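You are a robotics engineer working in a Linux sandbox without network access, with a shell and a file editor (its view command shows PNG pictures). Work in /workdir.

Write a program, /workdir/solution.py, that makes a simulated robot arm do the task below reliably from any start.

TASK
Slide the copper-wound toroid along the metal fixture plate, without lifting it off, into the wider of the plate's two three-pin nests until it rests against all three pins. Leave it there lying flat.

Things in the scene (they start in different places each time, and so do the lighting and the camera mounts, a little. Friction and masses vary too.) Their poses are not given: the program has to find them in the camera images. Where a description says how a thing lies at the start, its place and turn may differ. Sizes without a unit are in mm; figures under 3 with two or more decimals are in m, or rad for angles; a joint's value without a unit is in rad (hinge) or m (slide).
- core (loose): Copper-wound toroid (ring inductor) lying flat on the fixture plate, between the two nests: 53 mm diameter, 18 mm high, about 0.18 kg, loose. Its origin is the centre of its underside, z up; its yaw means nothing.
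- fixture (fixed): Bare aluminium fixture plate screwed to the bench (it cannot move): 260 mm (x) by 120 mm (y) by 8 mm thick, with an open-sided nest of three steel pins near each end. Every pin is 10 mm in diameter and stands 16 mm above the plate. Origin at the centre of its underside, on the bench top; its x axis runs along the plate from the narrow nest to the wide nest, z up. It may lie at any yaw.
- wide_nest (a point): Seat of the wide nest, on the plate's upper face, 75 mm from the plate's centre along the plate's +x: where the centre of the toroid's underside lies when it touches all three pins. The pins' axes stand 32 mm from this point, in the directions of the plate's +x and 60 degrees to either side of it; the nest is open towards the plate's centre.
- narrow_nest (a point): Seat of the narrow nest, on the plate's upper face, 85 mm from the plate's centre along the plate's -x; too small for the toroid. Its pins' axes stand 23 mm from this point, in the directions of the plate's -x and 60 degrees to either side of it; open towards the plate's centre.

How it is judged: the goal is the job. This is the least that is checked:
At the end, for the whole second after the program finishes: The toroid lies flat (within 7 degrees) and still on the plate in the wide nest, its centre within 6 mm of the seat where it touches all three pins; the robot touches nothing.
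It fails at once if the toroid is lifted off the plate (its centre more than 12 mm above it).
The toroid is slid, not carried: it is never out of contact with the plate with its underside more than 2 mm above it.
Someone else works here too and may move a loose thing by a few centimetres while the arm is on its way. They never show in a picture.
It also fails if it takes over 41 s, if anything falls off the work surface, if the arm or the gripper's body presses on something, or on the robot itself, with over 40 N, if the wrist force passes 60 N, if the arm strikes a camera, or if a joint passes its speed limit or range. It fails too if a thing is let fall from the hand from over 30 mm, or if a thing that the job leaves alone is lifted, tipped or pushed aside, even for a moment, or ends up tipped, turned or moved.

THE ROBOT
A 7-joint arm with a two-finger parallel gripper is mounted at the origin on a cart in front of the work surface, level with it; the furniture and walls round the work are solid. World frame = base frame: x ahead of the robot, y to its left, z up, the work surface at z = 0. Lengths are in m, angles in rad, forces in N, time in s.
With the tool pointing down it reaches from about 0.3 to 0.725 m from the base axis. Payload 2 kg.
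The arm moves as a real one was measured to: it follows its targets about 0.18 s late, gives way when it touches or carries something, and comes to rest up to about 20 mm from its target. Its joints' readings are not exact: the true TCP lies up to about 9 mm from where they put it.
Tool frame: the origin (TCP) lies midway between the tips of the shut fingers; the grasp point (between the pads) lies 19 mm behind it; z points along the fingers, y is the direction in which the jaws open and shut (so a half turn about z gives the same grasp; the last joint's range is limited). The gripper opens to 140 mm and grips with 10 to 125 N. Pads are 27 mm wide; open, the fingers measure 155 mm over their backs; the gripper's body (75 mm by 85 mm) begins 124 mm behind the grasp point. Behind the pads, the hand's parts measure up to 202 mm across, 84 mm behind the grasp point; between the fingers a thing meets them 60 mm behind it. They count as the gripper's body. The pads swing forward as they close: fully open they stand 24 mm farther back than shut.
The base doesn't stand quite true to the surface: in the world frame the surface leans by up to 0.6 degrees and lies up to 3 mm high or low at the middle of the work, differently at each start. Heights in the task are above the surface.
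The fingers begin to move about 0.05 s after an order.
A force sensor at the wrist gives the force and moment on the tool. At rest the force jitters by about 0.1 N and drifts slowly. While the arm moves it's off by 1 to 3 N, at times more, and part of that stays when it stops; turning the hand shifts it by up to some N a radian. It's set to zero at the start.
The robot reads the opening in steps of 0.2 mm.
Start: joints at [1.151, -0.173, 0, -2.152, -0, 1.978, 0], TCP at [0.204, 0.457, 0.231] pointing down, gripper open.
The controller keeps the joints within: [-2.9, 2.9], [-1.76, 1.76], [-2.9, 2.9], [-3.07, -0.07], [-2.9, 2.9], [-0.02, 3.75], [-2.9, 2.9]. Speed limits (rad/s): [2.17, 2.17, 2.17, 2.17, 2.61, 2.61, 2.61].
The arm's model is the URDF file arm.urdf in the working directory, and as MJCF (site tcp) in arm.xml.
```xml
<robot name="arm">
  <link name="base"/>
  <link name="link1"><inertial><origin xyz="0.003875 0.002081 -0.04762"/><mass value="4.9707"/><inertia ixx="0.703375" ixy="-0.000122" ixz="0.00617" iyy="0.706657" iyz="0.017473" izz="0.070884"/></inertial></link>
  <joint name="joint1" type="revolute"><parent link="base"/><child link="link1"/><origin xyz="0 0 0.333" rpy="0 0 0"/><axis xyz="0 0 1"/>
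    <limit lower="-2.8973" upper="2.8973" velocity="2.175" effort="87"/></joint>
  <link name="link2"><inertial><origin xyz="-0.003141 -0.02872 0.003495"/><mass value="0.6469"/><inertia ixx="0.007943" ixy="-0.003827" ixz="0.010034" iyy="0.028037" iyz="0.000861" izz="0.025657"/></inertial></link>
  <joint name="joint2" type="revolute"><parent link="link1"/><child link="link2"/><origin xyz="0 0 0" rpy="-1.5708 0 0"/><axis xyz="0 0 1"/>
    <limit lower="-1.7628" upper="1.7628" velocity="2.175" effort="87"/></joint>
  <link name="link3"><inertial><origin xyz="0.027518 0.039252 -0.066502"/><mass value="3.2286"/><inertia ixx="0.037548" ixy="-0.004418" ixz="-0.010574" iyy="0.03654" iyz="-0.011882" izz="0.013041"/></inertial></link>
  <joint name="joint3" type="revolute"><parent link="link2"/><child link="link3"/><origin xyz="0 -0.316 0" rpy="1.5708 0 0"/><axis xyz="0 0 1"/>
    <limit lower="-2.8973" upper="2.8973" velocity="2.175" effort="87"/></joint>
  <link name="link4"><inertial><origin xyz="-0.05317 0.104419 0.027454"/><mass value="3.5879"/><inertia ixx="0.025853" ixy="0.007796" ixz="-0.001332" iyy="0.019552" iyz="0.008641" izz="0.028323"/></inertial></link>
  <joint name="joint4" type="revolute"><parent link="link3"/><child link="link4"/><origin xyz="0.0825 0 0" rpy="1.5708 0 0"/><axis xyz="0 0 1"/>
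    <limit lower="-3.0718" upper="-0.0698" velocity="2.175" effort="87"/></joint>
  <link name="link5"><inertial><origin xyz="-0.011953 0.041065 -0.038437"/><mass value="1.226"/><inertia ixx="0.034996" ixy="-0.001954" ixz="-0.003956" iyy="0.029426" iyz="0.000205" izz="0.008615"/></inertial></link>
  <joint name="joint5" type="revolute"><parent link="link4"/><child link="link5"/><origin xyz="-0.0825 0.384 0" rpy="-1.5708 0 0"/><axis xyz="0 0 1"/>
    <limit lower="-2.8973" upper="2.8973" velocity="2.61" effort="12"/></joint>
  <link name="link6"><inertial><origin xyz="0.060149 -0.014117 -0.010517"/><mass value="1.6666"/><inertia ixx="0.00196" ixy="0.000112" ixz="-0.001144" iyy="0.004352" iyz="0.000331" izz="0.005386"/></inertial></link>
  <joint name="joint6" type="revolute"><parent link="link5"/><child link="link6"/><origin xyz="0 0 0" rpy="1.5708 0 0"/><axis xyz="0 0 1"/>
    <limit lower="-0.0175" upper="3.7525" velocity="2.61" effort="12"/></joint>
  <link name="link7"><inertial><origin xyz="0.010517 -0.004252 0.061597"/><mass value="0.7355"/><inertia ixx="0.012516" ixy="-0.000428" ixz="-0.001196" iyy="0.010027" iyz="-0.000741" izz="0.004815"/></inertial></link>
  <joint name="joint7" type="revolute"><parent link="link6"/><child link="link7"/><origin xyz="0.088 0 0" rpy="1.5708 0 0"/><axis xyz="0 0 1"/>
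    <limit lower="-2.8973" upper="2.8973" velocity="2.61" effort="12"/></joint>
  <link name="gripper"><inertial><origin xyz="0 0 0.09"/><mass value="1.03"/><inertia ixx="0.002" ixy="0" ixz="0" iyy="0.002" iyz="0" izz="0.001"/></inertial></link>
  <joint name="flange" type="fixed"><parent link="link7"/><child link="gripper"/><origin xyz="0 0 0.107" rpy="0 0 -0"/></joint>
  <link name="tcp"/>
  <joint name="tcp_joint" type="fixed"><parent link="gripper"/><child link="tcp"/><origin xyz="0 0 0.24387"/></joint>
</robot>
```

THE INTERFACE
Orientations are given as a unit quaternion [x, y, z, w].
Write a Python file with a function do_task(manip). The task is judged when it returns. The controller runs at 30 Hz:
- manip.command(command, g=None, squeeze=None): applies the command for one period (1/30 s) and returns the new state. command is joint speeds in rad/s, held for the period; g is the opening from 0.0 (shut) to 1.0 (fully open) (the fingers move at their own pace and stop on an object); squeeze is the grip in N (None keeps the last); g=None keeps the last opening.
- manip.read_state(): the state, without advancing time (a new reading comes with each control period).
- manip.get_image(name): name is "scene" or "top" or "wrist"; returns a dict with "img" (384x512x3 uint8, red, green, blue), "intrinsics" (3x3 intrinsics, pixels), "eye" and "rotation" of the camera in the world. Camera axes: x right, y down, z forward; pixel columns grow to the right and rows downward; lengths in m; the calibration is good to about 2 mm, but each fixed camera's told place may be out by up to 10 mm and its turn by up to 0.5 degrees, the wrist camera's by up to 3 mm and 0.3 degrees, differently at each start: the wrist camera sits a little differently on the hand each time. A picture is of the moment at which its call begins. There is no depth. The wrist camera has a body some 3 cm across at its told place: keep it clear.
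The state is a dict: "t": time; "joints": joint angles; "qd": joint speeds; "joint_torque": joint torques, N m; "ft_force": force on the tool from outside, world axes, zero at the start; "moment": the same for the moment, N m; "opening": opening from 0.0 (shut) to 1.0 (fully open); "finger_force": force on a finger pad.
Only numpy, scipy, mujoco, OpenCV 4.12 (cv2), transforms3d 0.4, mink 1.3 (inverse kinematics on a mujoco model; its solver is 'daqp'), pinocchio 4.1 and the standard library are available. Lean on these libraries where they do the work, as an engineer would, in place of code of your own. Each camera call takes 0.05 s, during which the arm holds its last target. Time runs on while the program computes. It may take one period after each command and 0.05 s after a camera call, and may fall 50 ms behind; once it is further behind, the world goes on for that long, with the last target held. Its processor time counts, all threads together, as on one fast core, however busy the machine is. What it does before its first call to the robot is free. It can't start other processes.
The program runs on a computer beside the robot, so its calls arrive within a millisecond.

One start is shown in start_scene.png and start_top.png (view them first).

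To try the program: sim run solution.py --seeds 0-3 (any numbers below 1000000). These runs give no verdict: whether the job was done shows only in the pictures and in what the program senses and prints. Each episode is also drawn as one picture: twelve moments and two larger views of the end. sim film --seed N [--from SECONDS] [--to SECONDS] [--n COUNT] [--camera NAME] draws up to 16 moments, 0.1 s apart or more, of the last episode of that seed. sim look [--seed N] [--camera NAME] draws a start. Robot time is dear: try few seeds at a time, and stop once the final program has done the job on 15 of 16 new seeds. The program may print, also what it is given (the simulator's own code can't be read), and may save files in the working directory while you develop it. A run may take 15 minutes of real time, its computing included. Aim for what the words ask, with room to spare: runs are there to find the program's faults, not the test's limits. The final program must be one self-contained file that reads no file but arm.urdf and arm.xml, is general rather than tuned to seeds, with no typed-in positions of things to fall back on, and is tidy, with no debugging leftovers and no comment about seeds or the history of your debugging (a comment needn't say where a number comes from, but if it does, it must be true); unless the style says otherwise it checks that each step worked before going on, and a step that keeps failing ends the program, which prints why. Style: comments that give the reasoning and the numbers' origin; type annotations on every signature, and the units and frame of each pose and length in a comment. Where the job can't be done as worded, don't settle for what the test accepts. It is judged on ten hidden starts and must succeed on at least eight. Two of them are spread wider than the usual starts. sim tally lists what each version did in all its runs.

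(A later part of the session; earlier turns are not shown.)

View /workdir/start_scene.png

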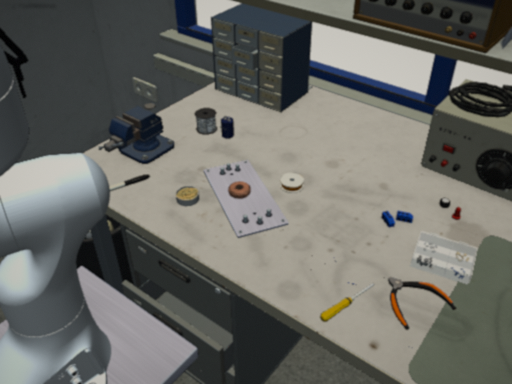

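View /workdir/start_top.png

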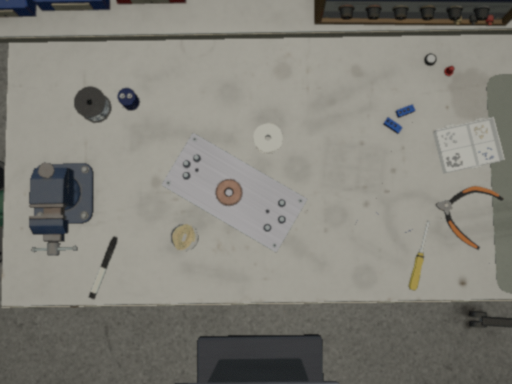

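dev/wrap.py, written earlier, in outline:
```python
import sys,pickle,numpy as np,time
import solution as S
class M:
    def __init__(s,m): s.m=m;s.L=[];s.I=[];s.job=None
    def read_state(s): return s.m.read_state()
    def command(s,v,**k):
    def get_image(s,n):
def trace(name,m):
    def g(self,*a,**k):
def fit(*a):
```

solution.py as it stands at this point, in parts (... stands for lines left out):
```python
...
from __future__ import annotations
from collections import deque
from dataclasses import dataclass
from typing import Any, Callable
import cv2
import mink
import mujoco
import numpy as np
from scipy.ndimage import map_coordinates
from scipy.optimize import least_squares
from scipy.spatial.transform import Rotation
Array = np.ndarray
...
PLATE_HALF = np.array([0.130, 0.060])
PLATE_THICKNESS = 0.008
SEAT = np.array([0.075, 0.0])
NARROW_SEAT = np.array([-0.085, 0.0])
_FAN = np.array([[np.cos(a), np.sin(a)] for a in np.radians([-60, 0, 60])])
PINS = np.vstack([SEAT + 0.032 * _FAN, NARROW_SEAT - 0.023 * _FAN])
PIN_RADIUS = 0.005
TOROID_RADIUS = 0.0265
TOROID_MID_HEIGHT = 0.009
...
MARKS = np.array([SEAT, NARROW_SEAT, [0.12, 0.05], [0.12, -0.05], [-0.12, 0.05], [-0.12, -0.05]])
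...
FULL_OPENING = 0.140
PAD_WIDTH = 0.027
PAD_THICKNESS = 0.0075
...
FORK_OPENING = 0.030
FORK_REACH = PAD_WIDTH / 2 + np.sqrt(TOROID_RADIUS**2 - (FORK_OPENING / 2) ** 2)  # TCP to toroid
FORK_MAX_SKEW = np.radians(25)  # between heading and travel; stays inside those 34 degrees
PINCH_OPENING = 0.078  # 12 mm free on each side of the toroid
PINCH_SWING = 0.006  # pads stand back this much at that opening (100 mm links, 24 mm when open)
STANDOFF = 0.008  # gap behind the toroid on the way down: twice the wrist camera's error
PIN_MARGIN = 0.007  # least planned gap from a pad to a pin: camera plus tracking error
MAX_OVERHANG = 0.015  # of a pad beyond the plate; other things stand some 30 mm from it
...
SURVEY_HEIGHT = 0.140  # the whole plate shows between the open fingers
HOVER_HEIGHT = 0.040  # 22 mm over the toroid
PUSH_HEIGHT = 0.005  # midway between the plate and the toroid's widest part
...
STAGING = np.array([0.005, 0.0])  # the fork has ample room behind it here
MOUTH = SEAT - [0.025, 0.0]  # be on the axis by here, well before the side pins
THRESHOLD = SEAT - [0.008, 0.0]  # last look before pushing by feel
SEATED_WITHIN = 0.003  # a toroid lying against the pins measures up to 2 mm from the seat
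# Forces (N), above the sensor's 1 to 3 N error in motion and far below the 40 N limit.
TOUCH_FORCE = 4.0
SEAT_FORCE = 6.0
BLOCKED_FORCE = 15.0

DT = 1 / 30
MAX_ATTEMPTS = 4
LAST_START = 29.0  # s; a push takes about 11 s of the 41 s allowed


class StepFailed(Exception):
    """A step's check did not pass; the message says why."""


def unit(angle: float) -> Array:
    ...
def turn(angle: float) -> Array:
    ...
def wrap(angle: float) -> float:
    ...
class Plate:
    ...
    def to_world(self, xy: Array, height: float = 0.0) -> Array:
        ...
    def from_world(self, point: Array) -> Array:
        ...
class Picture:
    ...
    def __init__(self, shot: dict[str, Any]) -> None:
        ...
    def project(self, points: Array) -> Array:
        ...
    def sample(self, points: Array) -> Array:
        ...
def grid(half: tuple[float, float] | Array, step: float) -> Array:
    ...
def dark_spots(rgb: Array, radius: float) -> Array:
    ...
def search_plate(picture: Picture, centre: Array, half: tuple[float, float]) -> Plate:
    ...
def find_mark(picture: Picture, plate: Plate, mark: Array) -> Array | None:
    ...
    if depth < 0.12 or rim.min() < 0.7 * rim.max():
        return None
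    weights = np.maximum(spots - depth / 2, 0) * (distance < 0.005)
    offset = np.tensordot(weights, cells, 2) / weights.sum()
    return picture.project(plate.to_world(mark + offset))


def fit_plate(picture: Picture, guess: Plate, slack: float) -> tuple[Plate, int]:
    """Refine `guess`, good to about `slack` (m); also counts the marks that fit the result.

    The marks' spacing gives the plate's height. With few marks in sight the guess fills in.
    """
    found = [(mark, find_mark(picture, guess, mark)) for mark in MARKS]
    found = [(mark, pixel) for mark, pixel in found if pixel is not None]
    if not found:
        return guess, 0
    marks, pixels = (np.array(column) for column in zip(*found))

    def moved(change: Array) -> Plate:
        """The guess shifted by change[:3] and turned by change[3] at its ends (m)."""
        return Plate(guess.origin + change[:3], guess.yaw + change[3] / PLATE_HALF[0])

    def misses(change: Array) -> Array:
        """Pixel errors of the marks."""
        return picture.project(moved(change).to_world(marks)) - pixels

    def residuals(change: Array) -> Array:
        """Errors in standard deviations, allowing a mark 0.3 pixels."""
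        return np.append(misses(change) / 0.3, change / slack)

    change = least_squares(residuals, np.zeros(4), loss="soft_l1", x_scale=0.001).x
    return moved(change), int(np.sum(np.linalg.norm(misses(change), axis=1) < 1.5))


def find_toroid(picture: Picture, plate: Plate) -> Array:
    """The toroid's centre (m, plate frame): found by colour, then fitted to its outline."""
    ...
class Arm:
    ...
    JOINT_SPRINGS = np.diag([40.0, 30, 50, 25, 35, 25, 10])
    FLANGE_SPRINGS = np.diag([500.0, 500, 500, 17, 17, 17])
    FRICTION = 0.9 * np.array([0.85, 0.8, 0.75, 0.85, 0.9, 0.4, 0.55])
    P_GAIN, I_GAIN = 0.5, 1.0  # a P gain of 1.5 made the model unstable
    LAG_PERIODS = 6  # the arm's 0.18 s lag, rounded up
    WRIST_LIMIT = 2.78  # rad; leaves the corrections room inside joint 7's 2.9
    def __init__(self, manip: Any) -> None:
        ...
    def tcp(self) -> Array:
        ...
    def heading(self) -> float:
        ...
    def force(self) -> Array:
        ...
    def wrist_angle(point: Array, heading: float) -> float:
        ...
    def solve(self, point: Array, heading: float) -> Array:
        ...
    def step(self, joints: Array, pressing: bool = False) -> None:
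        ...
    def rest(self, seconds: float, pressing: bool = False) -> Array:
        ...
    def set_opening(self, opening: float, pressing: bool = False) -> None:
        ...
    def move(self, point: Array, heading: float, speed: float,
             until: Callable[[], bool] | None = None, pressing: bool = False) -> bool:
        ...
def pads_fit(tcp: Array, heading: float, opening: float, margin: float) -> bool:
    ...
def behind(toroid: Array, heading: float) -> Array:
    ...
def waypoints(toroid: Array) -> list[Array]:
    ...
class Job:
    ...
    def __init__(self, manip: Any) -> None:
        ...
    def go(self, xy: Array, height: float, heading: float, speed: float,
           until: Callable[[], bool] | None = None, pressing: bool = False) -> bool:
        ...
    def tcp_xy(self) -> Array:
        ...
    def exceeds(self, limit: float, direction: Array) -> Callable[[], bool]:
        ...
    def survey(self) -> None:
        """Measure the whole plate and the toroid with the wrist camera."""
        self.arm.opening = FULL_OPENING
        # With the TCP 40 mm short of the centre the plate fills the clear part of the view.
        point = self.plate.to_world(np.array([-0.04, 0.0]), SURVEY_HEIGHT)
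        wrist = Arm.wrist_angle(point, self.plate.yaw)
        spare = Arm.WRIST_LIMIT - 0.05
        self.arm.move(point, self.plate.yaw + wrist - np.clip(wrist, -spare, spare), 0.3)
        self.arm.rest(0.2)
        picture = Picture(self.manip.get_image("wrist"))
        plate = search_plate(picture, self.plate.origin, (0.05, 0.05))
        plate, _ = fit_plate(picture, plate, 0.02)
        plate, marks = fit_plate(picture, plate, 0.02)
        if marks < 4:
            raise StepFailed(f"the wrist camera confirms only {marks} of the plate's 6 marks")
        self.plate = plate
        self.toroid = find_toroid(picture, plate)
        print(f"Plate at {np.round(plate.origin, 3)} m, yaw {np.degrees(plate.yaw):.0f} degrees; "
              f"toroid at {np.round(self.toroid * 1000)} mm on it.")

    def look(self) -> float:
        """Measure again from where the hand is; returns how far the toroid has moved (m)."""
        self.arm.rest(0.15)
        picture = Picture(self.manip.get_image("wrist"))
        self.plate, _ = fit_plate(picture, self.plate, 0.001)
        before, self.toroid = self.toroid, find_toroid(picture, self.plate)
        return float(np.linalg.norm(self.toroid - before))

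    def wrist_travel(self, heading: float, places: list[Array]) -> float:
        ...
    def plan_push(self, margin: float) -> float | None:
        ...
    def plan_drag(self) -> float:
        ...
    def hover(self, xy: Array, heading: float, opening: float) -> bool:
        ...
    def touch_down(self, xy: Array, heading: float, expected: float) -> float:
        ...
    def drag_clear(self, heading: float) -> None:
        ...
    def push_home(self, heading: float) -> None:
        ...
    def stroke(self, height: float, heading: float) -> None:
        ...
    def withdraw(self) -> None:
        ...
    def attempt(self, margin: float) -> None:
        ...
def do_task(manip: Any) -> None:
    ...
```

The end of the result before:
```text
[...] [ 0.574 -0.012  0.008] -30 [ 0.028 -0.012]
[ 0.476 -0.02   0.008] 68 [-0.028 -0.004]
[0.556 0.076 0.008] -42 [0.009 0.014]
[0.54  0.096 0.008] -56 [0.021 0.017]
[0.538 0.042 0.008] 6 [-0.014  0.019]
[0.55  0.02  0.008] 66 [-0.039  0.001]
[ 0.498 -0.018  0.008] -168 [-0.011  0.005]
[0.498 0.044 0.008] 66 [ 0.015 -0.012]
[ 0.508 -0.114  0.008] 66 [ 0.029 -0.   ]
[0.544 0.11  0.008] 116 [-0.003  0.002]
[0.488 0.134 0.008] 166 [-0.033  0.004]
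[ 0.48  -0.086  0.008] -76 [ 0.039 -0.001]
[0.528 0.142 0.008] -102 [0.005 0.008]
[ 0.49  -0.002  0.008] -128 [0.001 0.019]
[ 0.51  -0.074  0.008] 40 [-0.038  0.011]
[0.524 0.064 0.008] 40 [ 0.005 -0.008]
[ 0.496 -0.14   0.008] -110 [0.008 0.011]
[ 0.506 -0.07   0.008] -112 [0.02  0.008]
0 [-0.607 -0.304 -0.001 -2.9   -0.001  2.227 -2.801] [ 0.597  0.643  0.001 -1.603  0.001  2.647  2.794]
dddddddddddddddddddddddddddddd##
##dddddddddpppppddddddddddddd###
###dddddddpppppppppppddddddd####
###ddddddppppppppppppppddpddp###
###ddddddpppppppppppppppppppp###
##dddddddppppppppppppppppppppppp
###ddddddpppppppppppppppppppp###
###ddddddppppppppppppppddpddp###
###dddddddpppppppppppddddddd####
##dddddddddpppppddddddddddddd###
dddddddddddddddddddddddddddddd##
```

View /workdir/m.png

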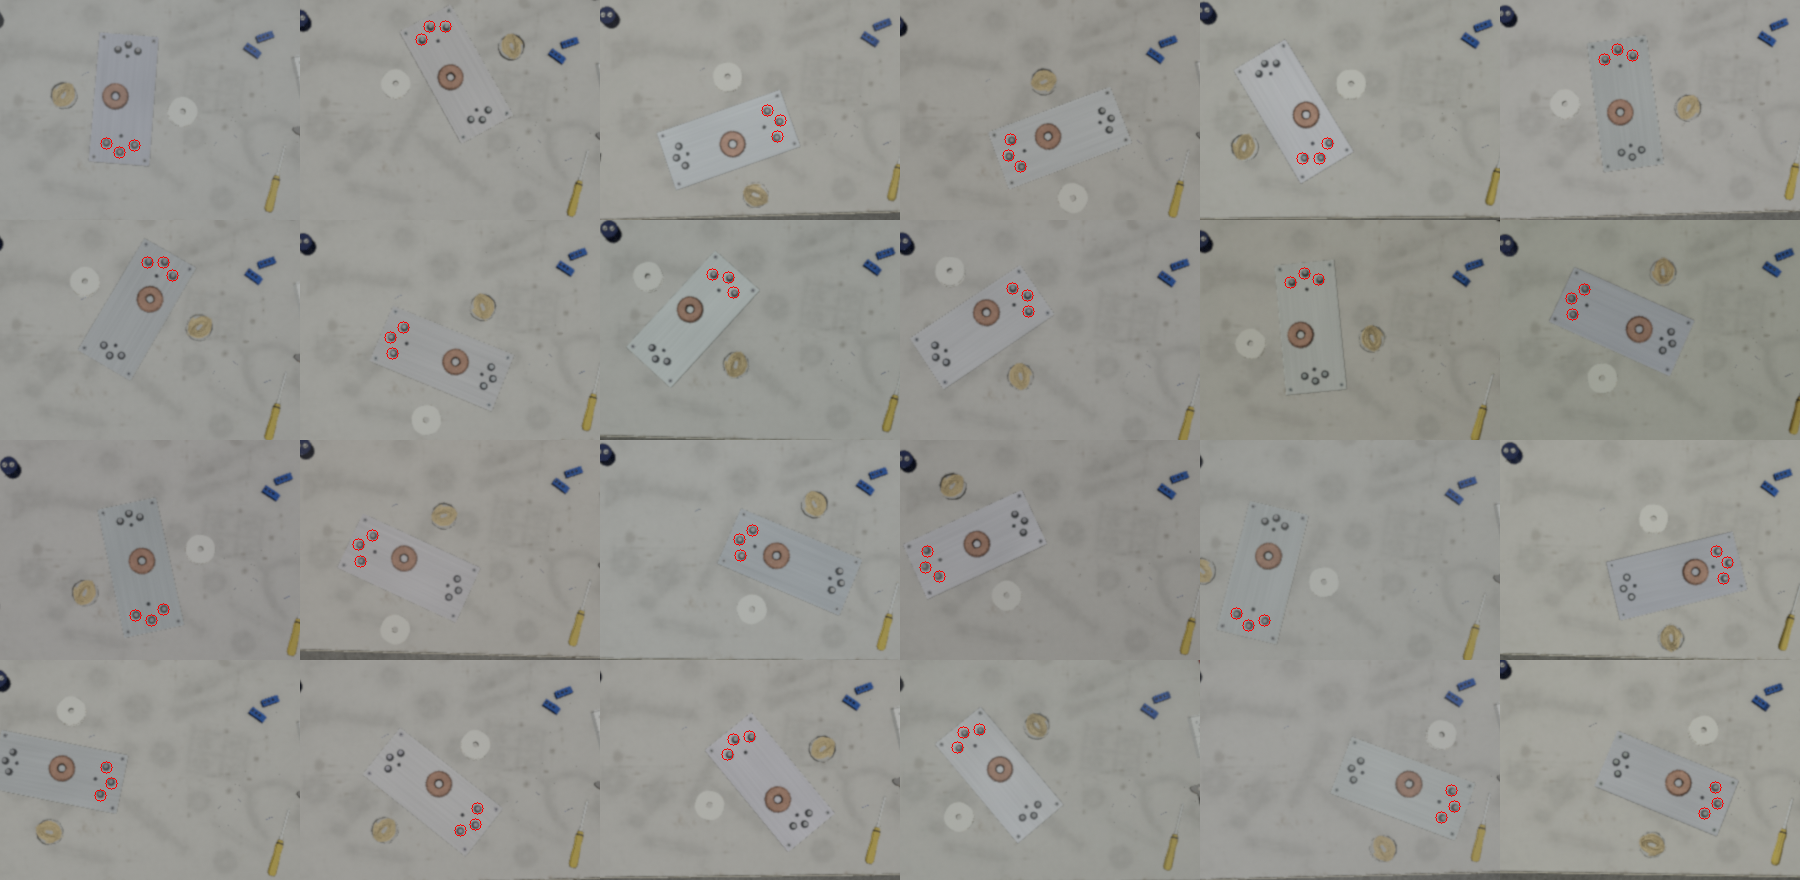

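```bash
cd /workdir; for s in 101 105 109 110; do sim run dev/wrap.py --seeds $s; done
```

```text
seed 101: ran (15.33 s)
  peaks (forces smoothed over 0.04 s; joint_speed as a share of its limit): {'wrist_N': 7.37, 'joint_speed': 0.57}
  printed:
    Plate at [ 0.6 -0.1  0. ] m, yaw 29 degrees; toroid at [-4. 15.] mm on it.
    2.9 survey tor [-3.8 15.3] tcp [-43.    7.1 133.9] plate [609.6 -79.6  13.6] 29.5 n6 q7 2.47
    4.0 go [-46.7  21.4  40. ] h-8 at [-45.7  22.3  35.3] False F [-0.2  0.6 -0.5] max [1.1 2.2 1.8]
    4.1 look tor [-4.2 15.5] tcp [-45.4  20.6  36.6] plate [609.2 -78.2  12.6] 29.7 n3 q7 2.63
    5.2 go [-47.2  21.5  10. ] h-8 at [-47.5  22.5   7.8] False F [ 0.  -0.9 -0.6] max [0.4 1.1 0.8]
    6.5 go [-47.2  21.5 -12. ] h-8 at [-46.7  21.2  -1.9] True F [-1.5  1.6  6.1] max [2.6 4.  6.1]
    7.0 go [-47.2  21.5   3.1] h-8 at [-46.5  20.   -0.3] False F [ 1.8 -1.  -5.7] max [1.8 1.3 5.8]
    7.2 look tor [-3.9 15.6] tcp [-46.2  19.9   1.4] plate [608.8 -78.3  12.6] 29.7 n1 q7 2.62
    8.4 go [-12.   12.7   3.1] h-8 at [-12.1  11.7   3. ] False F [ 0.7 -0.5  0.5] max [0.8 1.3 1.2]
    8.6 look tor [19.   7.6] tcp [-11.8  11.8   1.1] plate [608.7 -78.6  14.6] 29.8 n3 q7 2.64
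    9.8 go [19.2  4.1  3.1] h-8 at [19.4  2.8  3. ] False F [-0.2  0.1  0.4] max [1.1 0.5 1.3]
    9.9 look tor [50.4 -1.6] tcp [19.6  2.5  3. ] plate [608.6 -78.4  14.6] 29.7 n2 q7 2.66
    10.7 go [36.3  4.   3.1] h-8 at [36.7  4.2  3.2] False F [ 0.8 -0.2 -0.8] max [0.8 1.1 1. ]
    10.8 look tor [68.8 -0.4] tcp [38.   3.5  2.9] plate [608.4 -78.2  14.6] 29.6 n2 q7 2.67
    12.2 go [74.3  3.9  3.1] h-8 at [46.3  4.6  3.3] True F [-6.9 -0.2  1.9] max [6.9 1.  2. ]
    12.8 go [36.4  6.   3.1] h-8 at [40.8  5.5  1.1] False F [ 6.8  0.6 -2.2] max [7.1 0.8 2.2]
    14.0 look tor [75.7 -0.1] tcp [40.5  7.9 43.8] plate [608.5 -78.2  14.6] 29.6 n2 q7 2.68
    Seated: the pins resisted, and the toroid lies 0.7 mm from the seat.
    log 360907
seed 101 drawn, picture: /workdir/pics/film_8_101.png
1 run
seed 105: ran (20.6 s)
  peaks (forces smoothed over 0.04 s; joint_speed as a share of its limit): {'wrist_N': 8.81, 'joint_speed': 0.58}
  printed:
    Plate at [0.5 0.  0. ] m, yaw 5 degrees; toroid at [-19.  12.] mm on it.
    3.2 survey tor [-18.7  12. ] tcp [-39.1  17.7 131. ] plate [531.6   4.9  16.6] 5.4 n6 q7 2.74
    8.9 go [-58.3  29.6  40. ] h-24 at [-58.6  30.   39.8] False F [0.1 0.8 0. ] max [2.9 2.6 1.3]
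    9.1 look tor [-18.7  12.2] tcp [-55.9  28.6  39.7] plate [528.9   6.2  16.7] 5.5 n3 q7 -2.77
    10.3 go [-58.3  29.8  10. ] h-24 at [-58.4  30.    8.6] False F [ 0.2 -0.3 -0.3] max [0.8 1.1 1.2]
    11.5 go [-58.3  29.8 -12. ] h-24 at [-57.9  30.   -2.4] True F [-2.6  0.5  6.6] max [3.6 0.5 7.2]
    12.0 go [-58.3  29.8   2.6] h-24 at [-57.4  30.   -1.5] False F [ 2.5 -0.1 -6.7] max [2.6 0.5 6.7]
    12.1 look tor [-18.7  12.2] tcp [-57.   29.8  -0. ] plate [528.5   6.3  16.7] 5.5 n3 q7 -2.76
    13.5 go [-16.6  20.5   2.6] h-24 at [-16.2  20.5   2.5] False F [-0.3  0.3  0.5] max [1.1 0.8 1.5]
    13.7 look tor [13.4  4.5] tcp [-15.8  20.9   1.6] plate [528.2   5.8  17.3] 5.6 n3 q7 -2.77
    14.9 go [20.8 16.4  2.6] h-24 at [21.9 16.3  2.6] False F [0.2 0.1 0.4] max [0.7 0.8 1.3]
    15.1 look tor [51.2  0. ] tcp [22.1 16.4  2.7] plate [528.2   5.6  17.1] 5.6 n2 q7 -2.78
    15.8 go [37.9 16.4  2.6] h-24 at [38.  16.   2.6] False F [-0.  -0.4  0.1] max [0.7 1.1 1.2]
    16.0 look tor [69.2 -0.4] tcp [40.1 15.9  2.2] plate [528.1   5.7  16.9] 5.5 n2 q7 -2.78
    17.4 go [75.9 16.3  2.6] h-24 at [47.9 16.4  2.9] True F [-6.9  0.2  2.7] max [6.9 0.7 2.7]
    18.1 go [38.8 20.4  2.6] h-24 at [43.2 20.8  0.6] False F [ 6.8  0.2 -3.1] max [7.5 0.9 3.4]
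    19.2 look tor [75.4  0.5] tcp [42.3 21.5 43.1] plate [528.5   5.6  16.9] 5.5 n2 q7 -2.77
    Seated: the pins resisted, and the toroid lies 0.6 mm from the seat.
    log 393699
seed 105 drawn, picture: /workdir/pics/film_9_105.png
1 run
seed 109: ran (13.78 s)
  peaks (forces smoothed over 0.04 s; joint_speed as a share of its limit): {'wrist_N': 7.77, 'joint_speed': 0.57}
  printed:
    Plate at [0.5 0.1 0. ] m, yaw -56 degrees; toroid at [20. 17.] mm on it.
    2.5 survey tor [20.3 16.5] tcp [-35.2 -13.3 131.8] plate [548.6  80.1  15.3] -55.6 n6 q7 -2.01
    3.6 go [-21.7  27.   40. ] h-14 at [-22.8  27.6  33.8] False F [ 0.2  0.2 -0.4] max [1.1 1.1 2.1]
    3.7 look tor [20.7 16.2] tcp [-19.3  29.6  33.8] plate [547.3  82.4  17. ] -55.7 n3 q7 -1.73
    4.8 go [-21.3  26.7  10. ] h-14 at [-22.3  26.3   7.8] False F [-0.2  0.1 -0.7] max [1.1 0.8 1.3]
    6.0 go [-21.3  26.7 -12. ] h-14 at [-21.5  27.3  -3.3] True F [-1.  -2.3  6.1] max [1.2 3.1 6.1]
    6.5 go [-21.3  26.7   1.7] h-14 at [-20.1  27.9  -1.1] False F [ 0.8  2.1 -5.6] max [1.2 2.3 6.3]
    6.7 look tor [21.1 16.1] tcp [-19.3  28.3  -0.3] plate [546.9  82.8  17.9] -55.7 n3 q7 -1.72
    8.0 go [15.7  8.6  1.7] h-14 at [17.6  9.1  0.7] False F [-0.  -0.1 -0.5] max [1.3 0.9 0.8]
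    8.2 look tor [48.6 -3.5] tcp [16.9  9.1  1. ] plate [547.3  82.3  17.9] -55.7 n2 q7 -1.79
    9.0 go [35.3 12.6  1.7] h-14 at [37.3  9.5  4. ] False F [0.2 0.1 0.3] max [1.  0.7 1.1]
    9.2 look tor [69.3 -2.8] tcp [37.2 10.6  2.6] plate [547.4  82.2  17.9] -55.7 n2 q7 -1.82
    10.6 go [72.9 13.4  1.7] h-14 at [46.  11.8  2.7] True F [-7.1  0.1  2. ] max [7.1 0.5 2. ]
    11.2 go [36.3 14.2  1.7] h-14 at [36.2 16.7 -0.4] False F [ 7.   0.1 -2.4] max [7.3 1.2 2.7]
    12.4 look tor [75.1  0.5] tcp [36.  15.7 46. ] plate [547.9  81.7  15.6] -55.6 n3 q7 -1.82
    Seated: the pins resisted, and the toroid lies 0.5 mm from the seat.
    log 372532
seed 109 drawn, picture: /workdir/pics/film_10_109.png
1 run
seed 110: ran (20.7 s)
  peaks (forces smoothed over 0.04 s; joint_speed as a share of its limit): {'wrist_N': 7.85, 'joint_speed': 0.58}
  printed:
    Plate at [0.5 0.  0. ] m, yaw 6 degrees; toroid at [-17.  20.] mm on it.
    3.2 survey tor [-17.   20.2] tcp [-64.4   3.5 131.5] plate [545.5  17.2  16.1] 6.4 n6 q7 2.74
    8.9 go [-56.6  37.9  40. ] h-24 at [-56.8  38.2  39.7] False F [ 1.1 -0.7 -0.1] max [2.2 3.6 1.4]
    9.0 look tor [-17.   20.2] tcp [-55.8  35.1  39.8] plate [544.2  20.2  16. ] 6.4 n4 q7 -2.74
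    10.2 go [-56.6  37.9  10. ] h-24 at [-56.7  37.9   8.5] False F [-0.2 -0.3 -0.4] max [0.5 0.5 0.7]
    11.5 go [-56.6  37.9 -12. ] h-24 at [-56.3  38.   -4.3] True F [-2.7 -0.4  6.1] max [ 3.8  1.2 10.8]
    12.0 go [-56.6  37.9   0.7] h-24 at [-55.7  38.   -3.2] False F [ 2.6  0.6 -5.7] max [2.8 0.6 6.2]
    12.2 look tor [-17.1  20.3] tcp [-55.   37.7  -0.5] plate [543.7  20.5  14.7] 6.4 n2 q7 -2.73
    13.6 go [-15.8  24.5   0.7] h-24 at [-15.4  24.5   0.6] False F [0.1 0.4 0.2] max [1.  1.1 0.8]
    13.7 look tor [12.5 12.5] tcp [-15.6  24.7   0.7] plate [544.   20.3  14.6] 6.4 n4 q7 -2.75
    15.1 go [21.9 12.2  0.7] h-24 at [22.9 11.9  0.6] False F [-0.3  0.   0.1] max [1.  0.8 1.4]
    15.2 look tor [52.2 -0.5] tcp [23.9 12.  -2.4] plate [543.   20.1  17.4] 6.4 n2 q7 -2.77
    15.9 go [38.7 12.5  0.7] h-24 at [38.8 12.2  0.8] False F [ 0.4 -0.3 -0.5] max [1.  0.7 0.9]
    16.1 look tor [68.9 -0.3] tcp [40.7 12.1  0.2] plate [543.   20.1  17.6] 6.4 n2 q7 -2.77
    17.5 go [76.8 12.5  0.7] h-24 at [48.7 12.5  0.7] True F [-6.5 -0.4  2.3] max [6.5 0.8 2.3]
    18.1 go [39.5 16.6  0.7] h-24 at [43.7 17.1 -1.4] False F [ 6.7  0.8 -3. ] max [6.7 0.8 3.6]
    19.4 look tor [75.1  0.3] tcp [42.  17.5 46.3] plate [543.8  20.3  14.2] 6.5 n3 q7 -2.76
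    Seated: the pins resisted, and the toroid lies 0.3 mm from the seat.
    log 357894
seed 110 drawn, picture: /workdir/pics/film_11_110.png
1 run
```

```bash
cd /workdir; python - <<'E'
s=open('solution.py').read()
def R(a,b,n=1):
    global s
    assert s.count(a)==n,a
    s=s.replace(a,b)
R('''def fit_plate(picture: Picture, guess: Plate, slack: float) -> tuple[Plate, int]:
    """Refine `guess`, good to about `slack` (m); also counts the marks that fit the result.

    The marks' spacing gives the plate's height. With few marks in sight the guess fills in.
''','''def fit_plate(picture: Picture, guess: Plate, slack: float, z_slack: float) -> tuple[Plate, int]:
    """Refine `guess`; also counts the marks that fit the result.

    The guess is good to about `slack` sideways and `z_slack` in height (m), and fills in
    when few marks are in sight. The marks' spacing gives the height.
''')
R('''        """The guess shifted by change[:3] and turned by change[3] at its ends (m)."""
        return Plate(guess.origin + change[:3], guess.yaw + change[3] / PLATE_HALF[0])
''','''        """The guess shifted by change[:3] and turned at its ends by change[3], in slacks."""
        shift = change[:3] * [slack, slack, z_slack]
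        return Plate(guess.origin + shift, guess.yaw + change[3] * slack / PLATE_HALF[0])
''')
R("change / slack)","change)")
R('np.zeros(4), loss="soft_l1", x_scale=0.001)','np.zeros(4), loss="soft_l1")')
R("fit_plate(picture, plate, 0.02)","fit_plate(picture, plate, 0.02, 0.02)",2)
R('''        self.plate, _ = fit_plate(picture, self.plate, 0.001)
''','''        # Keep the survey's height: the few marks seen from close by give it only to 3 mm.
        self.plate, _ = fit_plate(picture, self.plate, 0.001, 0.0)
''')
R("LAST_START = 29.0  # s; a push takes about 11 s of the 41 s allowed","LAST_START = 27.0  # s; another survey and push take about 13 s of the 41 s allowed")
open('solution.py','w').write(s)
E
cat > dev/re.py <<'E'
import sys,pickle,glob;sys.path[0]='.'
from solution import *
np.set_printoptions(precision=1,suppress=True)
for f in glob.glob('dev/log_*'):
    L,I=pickle.load(open(f,'rb'));pic=Picture(I[1][1]);p=search_plate(pic,I[1][2][0],(.05,.05))
    for k in(0,1):p,n=fit_plate(pic,p,.02,.02)
    N=[n]
    for _,im,_ in I[2:]:pic=Picture(im);p,n=fit_plate(pic,p,.001,0.);N.append(n);t=find_toroid(pic,p)
    print(f,N,t*1e3)
E
mv dev/re.py dev/replay.py; python dev/replay.py && sim run solution.py --seeds 200-203
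```

```text
dev/log_405493.pkl [6, 3, 3, 6, 5, 4, 3, 1, 3, 2, 3] [75.9 -0. ]
dev/log_357894.pkl [6, 4, 2, 3, 2, 2, 2] [75.5  0.2]
dev/log_406042.pkl [6, 2, 2, 4, 2, 2, 3] [76.2  0.4]
dev/log_360907.pkl [6, 3, 1, 3, 2, 2, 2] [75.5 -0. ]
dev/log_400334.pkl [6, 1, 1, 4, 2, 2, 2] [76.  -0.1]
dev/log_382289.pkl [6, 5, 2, 5, 2, 5, 4, 1, 3, 2, 3] [76.8  0.2]
dev/log_393699.pkl [6, 3, 3, 3, 2, 2, 2] [75.3  0.5]
dev/log_388172.pkl [6, 4, 3, 6, 5, 5, 3, 3, 2, 2, 3] [75.2  0.6]
dev/log_372532.pkl [6, 3, 3, 2, 2, 3] [75.   0.4]
seed 200: ran (15.4 s)
  peaks (forces smoothed over 0.04 s; joint_speed as a share of its limit): {'wrist_N': 7.39, 'joint_speed': 0.39}
  printed:
    Plate at [0.57  0.091 0.014] m, yaw -131 degrees; toroid at [-37.  -1.] mm on it.
    Seated: the pins resisted, and the toroid lies 0.8 mm from the seat.
seed 201: ran (13.95 s)
  peaks (forces smoothed over 0.04 s; joint_speed as a share of its limit): {'wrist_N': 7.52, 'joint_speed': 0.57}
  printed:
    Plate at [ 0.514 -0.026  0.01 ] m, yaw 44 degrees; toroid at [ 18. -13.] mm on it.
    Seated: the pins resisted, and the toroid lies 0.7 mm from the seat.
seed 202: ran (13.78 s)
  peaks (forces smoothed over 0.04 s; joint_speed as a share of its limit): {'wrist_N': 7.33, 'joint_speed': 0.51}
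  printed:
    Plate at [ 0.566 -0.057  0.01 ] m, yaw 60 degrees; toroid at [12. -4.] mm on it.
    Seated: the pins resisted, and the toroid lies 0.7 mm from the seat.
seed 203: ran (21.32 s)
  peaks (forces smoothed over 0.04 s; joint_speed as a share of its limit): {'wrist_N': 8.85, 'joint_speed': 0.56}
  printed:
    Plate at [0.496 0.012 0.012] m, yaw -81 degrees; toroid at [-41.   0.] mm on it.
    No room to push at [-41.   0.] mm: dragging clear.
    Seated: the pins resisted, and the toroid lies 0.5 mm from the seat.
seed 200 drawn, picture: /workdir/pics/film_15_200.png
seed 201 drawn, picture: /workdir/pics/film_15_201.png
seed 202 drawn, picture: /workdir/pics/film_15_202.png
seed 203 drawn, picture: /workdir/pics/film_15_203.png
4 run
```

```bash
cd /workdir; sim run solution.py --seeds 204-209
```

View /workdir/pics/film_15_203.png

```text
seed 204: ran (15.07 s)
  peaks (forces smoothed over 0.04 s; joint_speed as a share of its limit): {'wrist_N': 7.57, 'joint_speed': 0.45}
  printed:
    Plate at [0.546 0.126 0.015] m, yaw -95 degrees; toroid at [-34.  13.] mm on it.
    Seated: the pins resisted, and the toroid lies 0.8 mm from the seat.
seed 205: ran (14.05 s)
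  peaks (forces smoothed over 0.04 s; joint_speed as a share of its limit): {'wrist_N': 7.92, 'joint_speed': 0.42}
  printed:
    Plate at [ 0.546 -0.067  0.015] m, yaw -122 degrees; toroid at [7. 6.] mm on it.
    Seated: the pins resisted, and the toroid lies 1.2 mm from the seat.
seed 206: ran (15.34 s, 0.07 s of it while the program computed)
  peaks (forces smoothed over 0.04 s; joint_speed as a share of its limit): {'wrist_N': 7.68, 'joint_speed': 0.58}
  printed:
    Plate at [ 0.552 -0.115  0.011] m, yaw -69 degrees; toroid at [-32. -12.] mm on it.
    Seated: the pins resisted, and the toroid lies 0.3 mm from the seat.
seed 207: ran (22.38 s)
  peaks (forces smoothed over 0.04 s; joint_speed as a share of its limit): {'wrist_N': 7.79, 'joint_speed': 0.57}
  printed:
    Plate at [ 0.568 -0.021  0.016] m, yaw 45 degrees; toroid at [-38.  -6.] mm on it.
    No room to push at [-38.  -6.] mm: dragging clear.
    Seated: the pins resisted, and the toroid lies 0.6 mm from the seat.
seed 208: ran (14.35 s)
  peaks (forces smoothed over 0.04 s; joint_speed as a share of its limit): {'wrist_N': 8.2, 'joint_speed': 0.57}
  printed:
    Plate at [0.509 0.077 0.017] m, yaw 42 degrees; toroid at [15. 10.] mm on it.
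    Seated: the pins resisted, and the toroid lies 0.9 mm from the seat.
seed 209: ran (15.1 s)
  peaks (forces smoothed over 0.04 s; joint_speed as a share of its limit): {'wrist_N': 7.24, 'joint_speed': 0.4}
  printed:
    Plate at [ 0.563 -0.067  0.016] m, yaw -175 degrees; toroid at [-12.  -5.] mm on it.
    Seated: the pins resisted, and the toroid lies 1.1 mm from the seat.
seed 204 drawn, picture: /workdir/pics/film_21_204.png
seed 205 drawn, picture: /workdir/pics/film_21_205.png
seed 206 drawn, picture: /workdir/pics/film_21_206.png
seed 207 drawn, picture: /workdir/pics/film_21_207.png
seed 208 drawn, picture: /workdir/pics/film_21_208.png
seed 209 drawn, picture: /workdir/pics/film_21_209.png
6 run
```

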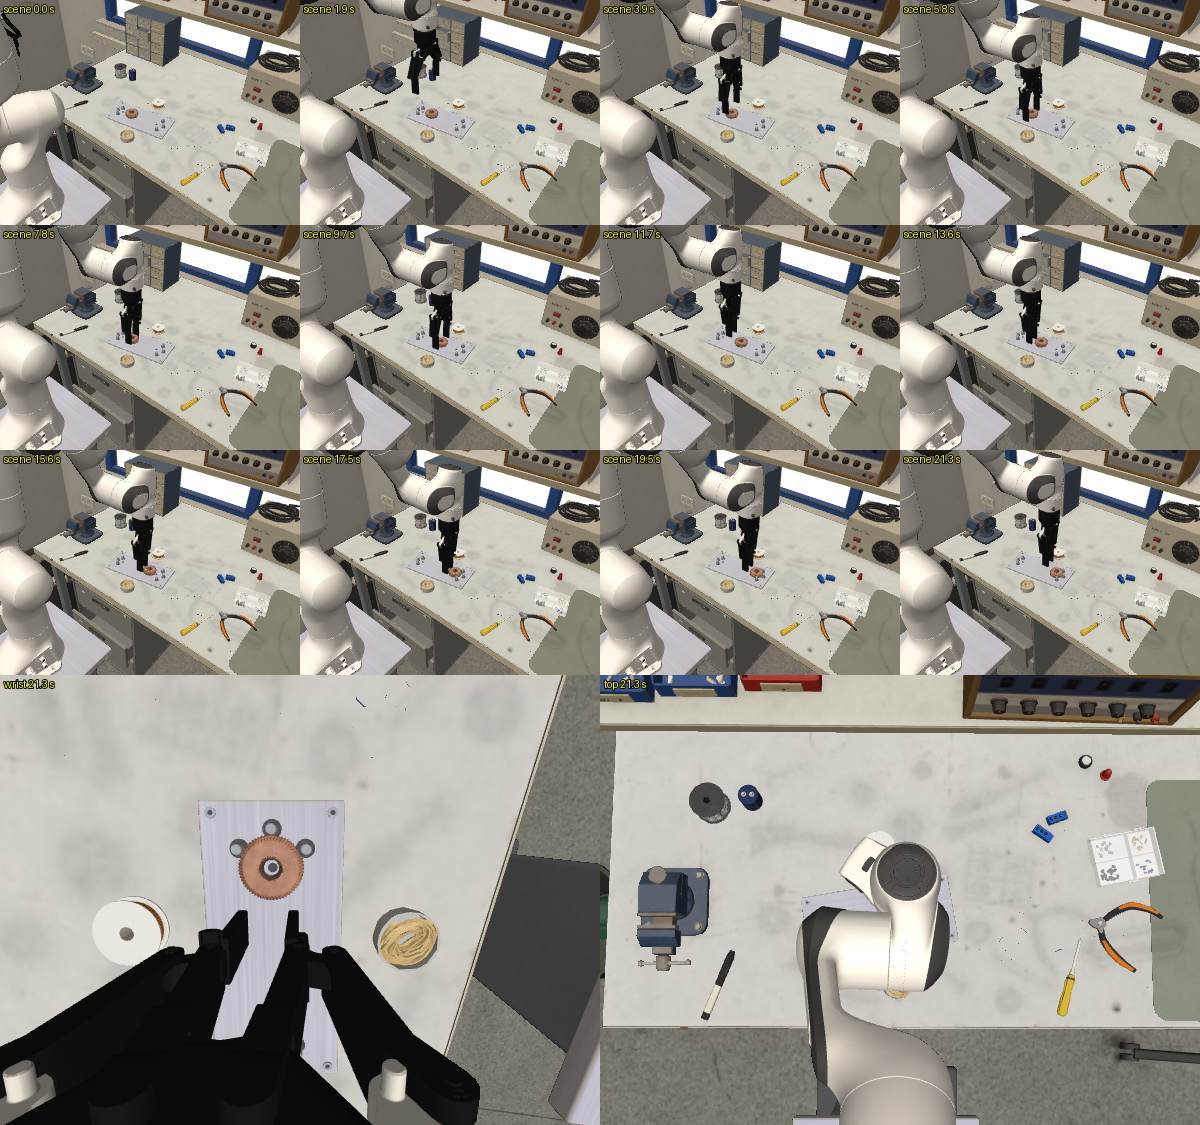

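```bash
cd /workdir; cat > dev/fault.py <<'E'
import sys;sys.path.insert(0,'/workdir/dev')
import wrap as W, numpy as np
S=W.S
def do_task(manip):
    ph=S.Job.push_home;done=[]
    def push(self,h):
        if not done:
            done.append(1);self.toroid=self.toroid+[.025,.008];self.go(S.behind(self.toroid,h),S.HOVER_HEIGHT,h,.1)
        ph(self,h)
    S.Job.push_home=push
    W.do_task(manip)
E
sim run dev/fault.py --seeds 5
```

```text
seed 5: ran (19.0 s)
  peaks (forces smoothed over 0.04 s; joint_speed as a share of its limit): {'wrist_N': 12.3, 'joint_speed': 0.46}
  printed:
    Plate at [ 0.6 -0.   0. ] m, yaw -93 degrees; toroid at [-14.  -3.] mm on it.
    2.4 survey tor [-14.5  -3.1] tcp [-42.8  -8.8 135.8] plate [554.9 -29.6  11.4] -93.2 n6 q7 -1.52
    3.4 go [-57.8  -4.6  40. ] h2 at [-59.8  -4.3  35.3] False F [ 0.4 -0.4 -1. ] max [1.7 1.7 1.4]
    3.6 look tor [-14.5  -3. ] tcp [-58.8  -2.6  35.5] plate [554.  -29.   11.4] -93.2 n2 q7 -1.50
    4.1 go [-32.8   3.5  40. ] h2 at [-31.9   4.8  39.4] False F [ 0.6 -0.2  0.5] max [1.2 0.9 1.1]
    5.1 go [-32.8   3.5  10. ] h2 at [-31.7   4.7  17.3] True F [-1.8 -0.4  4.4] max [ 2.3  2.5 11.6]
    Attempt 1 failed: the fingers met something above the plate.
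    Plate at [ 0.6 -0.   0. ] m, yaw -93 degrees; toroid at [-15.  -2.] mm on it.
    6.5 survey tor [-14.6  -1.9] tcp [-42.2  -2.7 159.3] plate [554.9 -29.7  11.2] -93.2 n6 q7 -1.49
    7.8 go [-57.9  -1.9  40. ] h0 at [-57.   -2.2  38.5] False F [-0.6 -0.7 -1.3] max [1.4 2.  2.5]
    7.9 look tor [-14.6  -1.8] tcp [-56.4  -1.   38.6] plate [554.1 -28.9  11.2] -93.2 n2 q7 -1.46
    9.1 go [-57.9  -1.8  10. ] h0 at [-57.4  -2.1   8.7] False F [-0.2 -0.2  0.3] max [1.1 1.2 0.8]
    10.1 go [-57.9  -1.8 -12. ] h0 at [-57.9  -1.8   0.3] True F [ 0.7 -2.9  6.7] max [ 1.   2.9 10.2]
    10.6 go [-57.9  -1.8   5.3] h0 at [-59.9  -0.9   2. ] False F [-0.9  3.5 -7.2] max [1.2 3.6 7.2]
    10.8 look tor [-14.5  -1.8] tcp [-59.7  -0.5   3.6] plate [553.8 -28.7  11.2] -93.2 n2 q7 -1.46
    12.2 go [-17.6  -0.9   5.3] h0 at [-18.8   0.5   4.3] False F [-0.   0.5 -0.6] max [1.3 0.8 0.8]
    12.3 look tor [16.  -1.9] tcp [-19.4   0.1   4.5] plate [554.1 -29.3  11.2] -93.1 n4 q7 -1.53
    13.5 go [14.6  2.   5.3] h0 at [14.4  0.5  5.9] False F [-0.2 -0.4  0.2] max [1.1 1.  0.8]
    13.7 look tor [49.3 -1.9] tcp [14.1  0.1  5.8] plate [554.5 -29.7  11.2] -93.2 n2 q7 -1.59
    14.5 go [31.8  2.   5.3] h0 at [34.   0.6  6.6] False F [0.7 0.2 0.2] max [1.2 0.8 0.8]
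    14.6 look tor [69.3 -1.5] tcp [34.   0.5  6.5] plate [554.7 -30.1  11.2] -93.2 n2 q7 -1.63
    15.9 go [69.7  2.   5.3] h0 at [42.1  1.5  6.3] True F [-6.5 -0.3  0.8] max [6.5 0.7 1.3]
    16.6 go [32.1  1.5  5.3] h0 at [33.2  1.9  6.3] False F [ 6.5  0.9 -0.9] max [7.1 1.4 1.1]
    17.6 look tor [76.  -0.1] tcp [35.1  3.1 44.6] plate [554.7 -30.3  11.2] -93.1 n3 q7 -1.63
    Seated: the pins resisted, and the toroid lies 1.0 mm from the seat.
    log 372534
seed 5 drawn, picture: /workdir/pics/film_22_5.png
1 run
```

```bash
cd /workdir; sim run solution.py --seeds 210-215; sim tally solution.py; python - <<'E'
import cv2,glob,numpy as np
o=[]
for s in range(200,216):
    im=cv2.imread(glob.glob(f'pics/film_*_{s}.png')[0])[760:1000,60:500].copy();cv2.putText(im,str(s),(5,20),0,.7,(0,0,255),2);o.append(im)
cv2.imwrite('m.png',np.vstack([np.hstack(o[i:i+4]) for i in range(0,16,4)]))
E
grep -n -i "seed\|debug" solution.py
```

View /workdir/m.png

```text
seed 210: ran (13.82 s)
  peaks (forces smoothed over 0.04 s; joint_speed as a share of its limit): {'wrist_N': 7.45, 'joint_speed': 0.54}
  printed:
    Plate at [ 0.565 -0.065  0.013] m, yaw 49 degrees; toroid at [30. 10.] mm on it.
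    Seated: the pins resisted, and the toroid lies 0.9 mm from the seat.
seed 211: ran (15.2 s)
  peaks (forces smoothed over 0.04 s; joint_speed as a share of its limit): {'wrist_N': 9.01, 'joint_speed': 0.57}
  printed:
    Plate at [ 0.496 -0.037  0.013] m, yaw 40 degrees; toroid at [-13. -12.] mm on it.
    Seated: the pins resisted, and the toroid lies 0.6 mm from the seat.
seed 212: ran (15.37 s)
  peaks (forces smoothed over 0.04 s; joint_speed as a share of its limit): {'wrist_N': 7.67, 'joint_speed': 0.41}
  printed:
    Plate at [0.542 0.058 0.017] m, yaw 106 degrees; toroid at [-34.  14.] mm on it.
    Seated: the pins resisted, and the toroid lies 1.4 mm from the seat.
seed 213: ran (15.83 s)
  peaks (forces smoothed over 0.04 s; joint_speed as a share of its limit): {'wrist_N': 7.81, 'joint_speed': 0.57}
  printed:
    Plate at [0.53  0.069 0.016] m, yaw -18 degrees; toroid at [-26.  14.] mm on it.
    Seated: the pins resisted, and the toroid lies 0.8 mm from the seat.
seed 214: ran (14.38 s)
  peaks (forces smoothed over 0.04 s; joint_speed as a share of its limit): {'wrist_N': 7.79, 'joint_speed': 0.41}
  printed:
    Plate at [ 0.551 -0.129  0.013] m, yaw 141 degrees; toroid at [10.  8.] mm on it.
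    Seated: the pins resisted, and the toroid lies 1.5 mm from the seat.
seed 215: ran (14.02 s)
  peaks (forces smoothed over 0.04 s; joint_speed as a share of its limit): {'wrist_N': 7.41, 'joint_speed': 0.42}
  printed:
    Plate at [ 0.545 -0.087  0.013] m, yaw 115 degrees; toroid at [14. 11.] mm on it.
    Seated: the pins resisted, and the toroid lies 1.1 mm from the seat.
seed 210 drawn, picture: /workdir/pics/film_28_210.png
seed 211 drawn, picture: /workdir/pics/film_28_211.png
seed 212 drawn, picture: /workdir/pics/film_28_212.png
seed 213 drawn, picture: /workdir/pics/film_28_213.png
seed 214 drawn, picture: /workdir/pics/film_28_214.png
seed 215 drawn, picture: /workdir/pics/film_28_215.png
6 run
version 1, dev/probe.py: 1 runs, on seeds 0; peak wrist force 0 N, highest fall 0 mm, largest shift of a thing to be left alone 0 mm
version 2, dev/probe.py: 1 runs, on seeds 0; peak wrist force 2 N, highest fall 0 mm, largest shift of a thing to be left alone 0 mm
version 3, dev/wrap.py: 6 runs, on seeds 0-1,101,105,109-110; peak wrist force 9 N, highest fall 0 mm, largest shift of a thing to be left alone 0 mm
version 4, dev/hard.py: 3 runs, on seeds 2,4,6; peak wrist force 8 N, highest fall 0 mm, largest shift of a thing to be left alone 0 mm
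version 5, solution.py as it stands: 16 runs, on seeds 200-215; peak wrist force 9 N, highest fall 0 mm, largest shift of a thing to be left alone 0 mm
version 6, dev/fault.py: 1 runs, on seeds 5; peak wrist force 12 N, highest fall 0 mm, largest shift of a thing to be left alone 0 mm
313:        seed = self.path[-1].copy()
314:        seed[[0, 2, 4, 6]] = np.arctan2(point[1], point[0]), 0, 0, self.wrist_angle(point, heading)
315:        seed[6] = np.clip(seed[6], -self.WRIST_LIMIT, self.WRIST_LIMIT)
316:        self.kinematics.update(seed)
```

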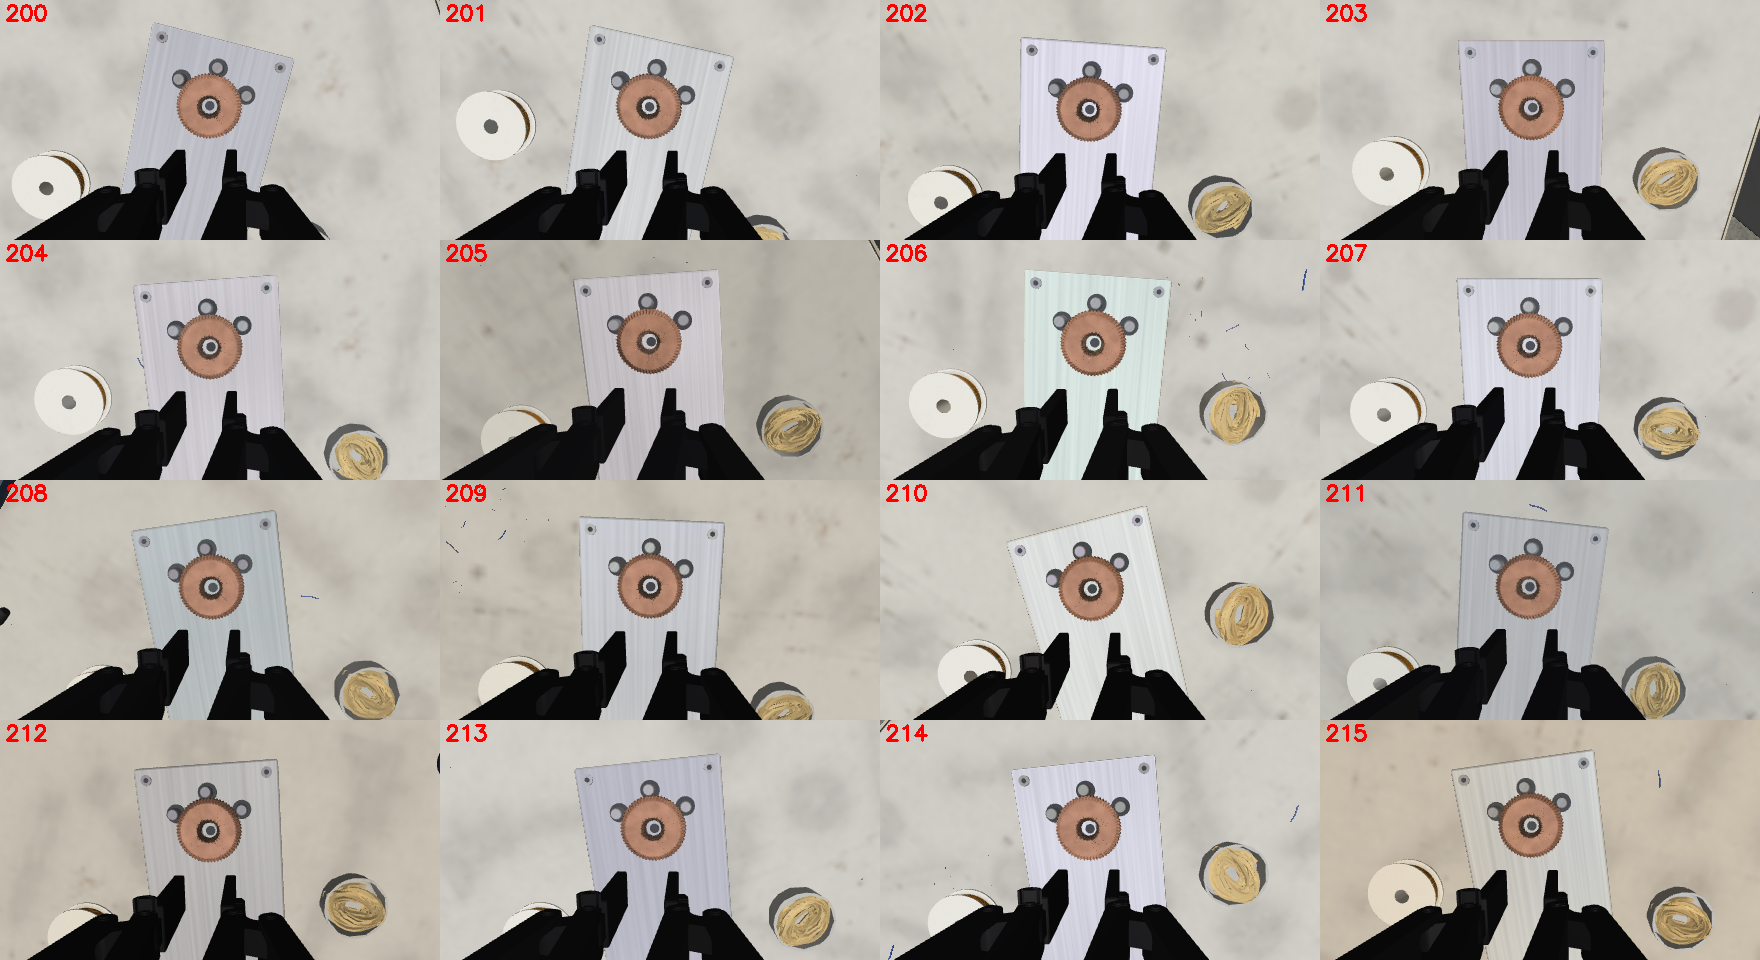

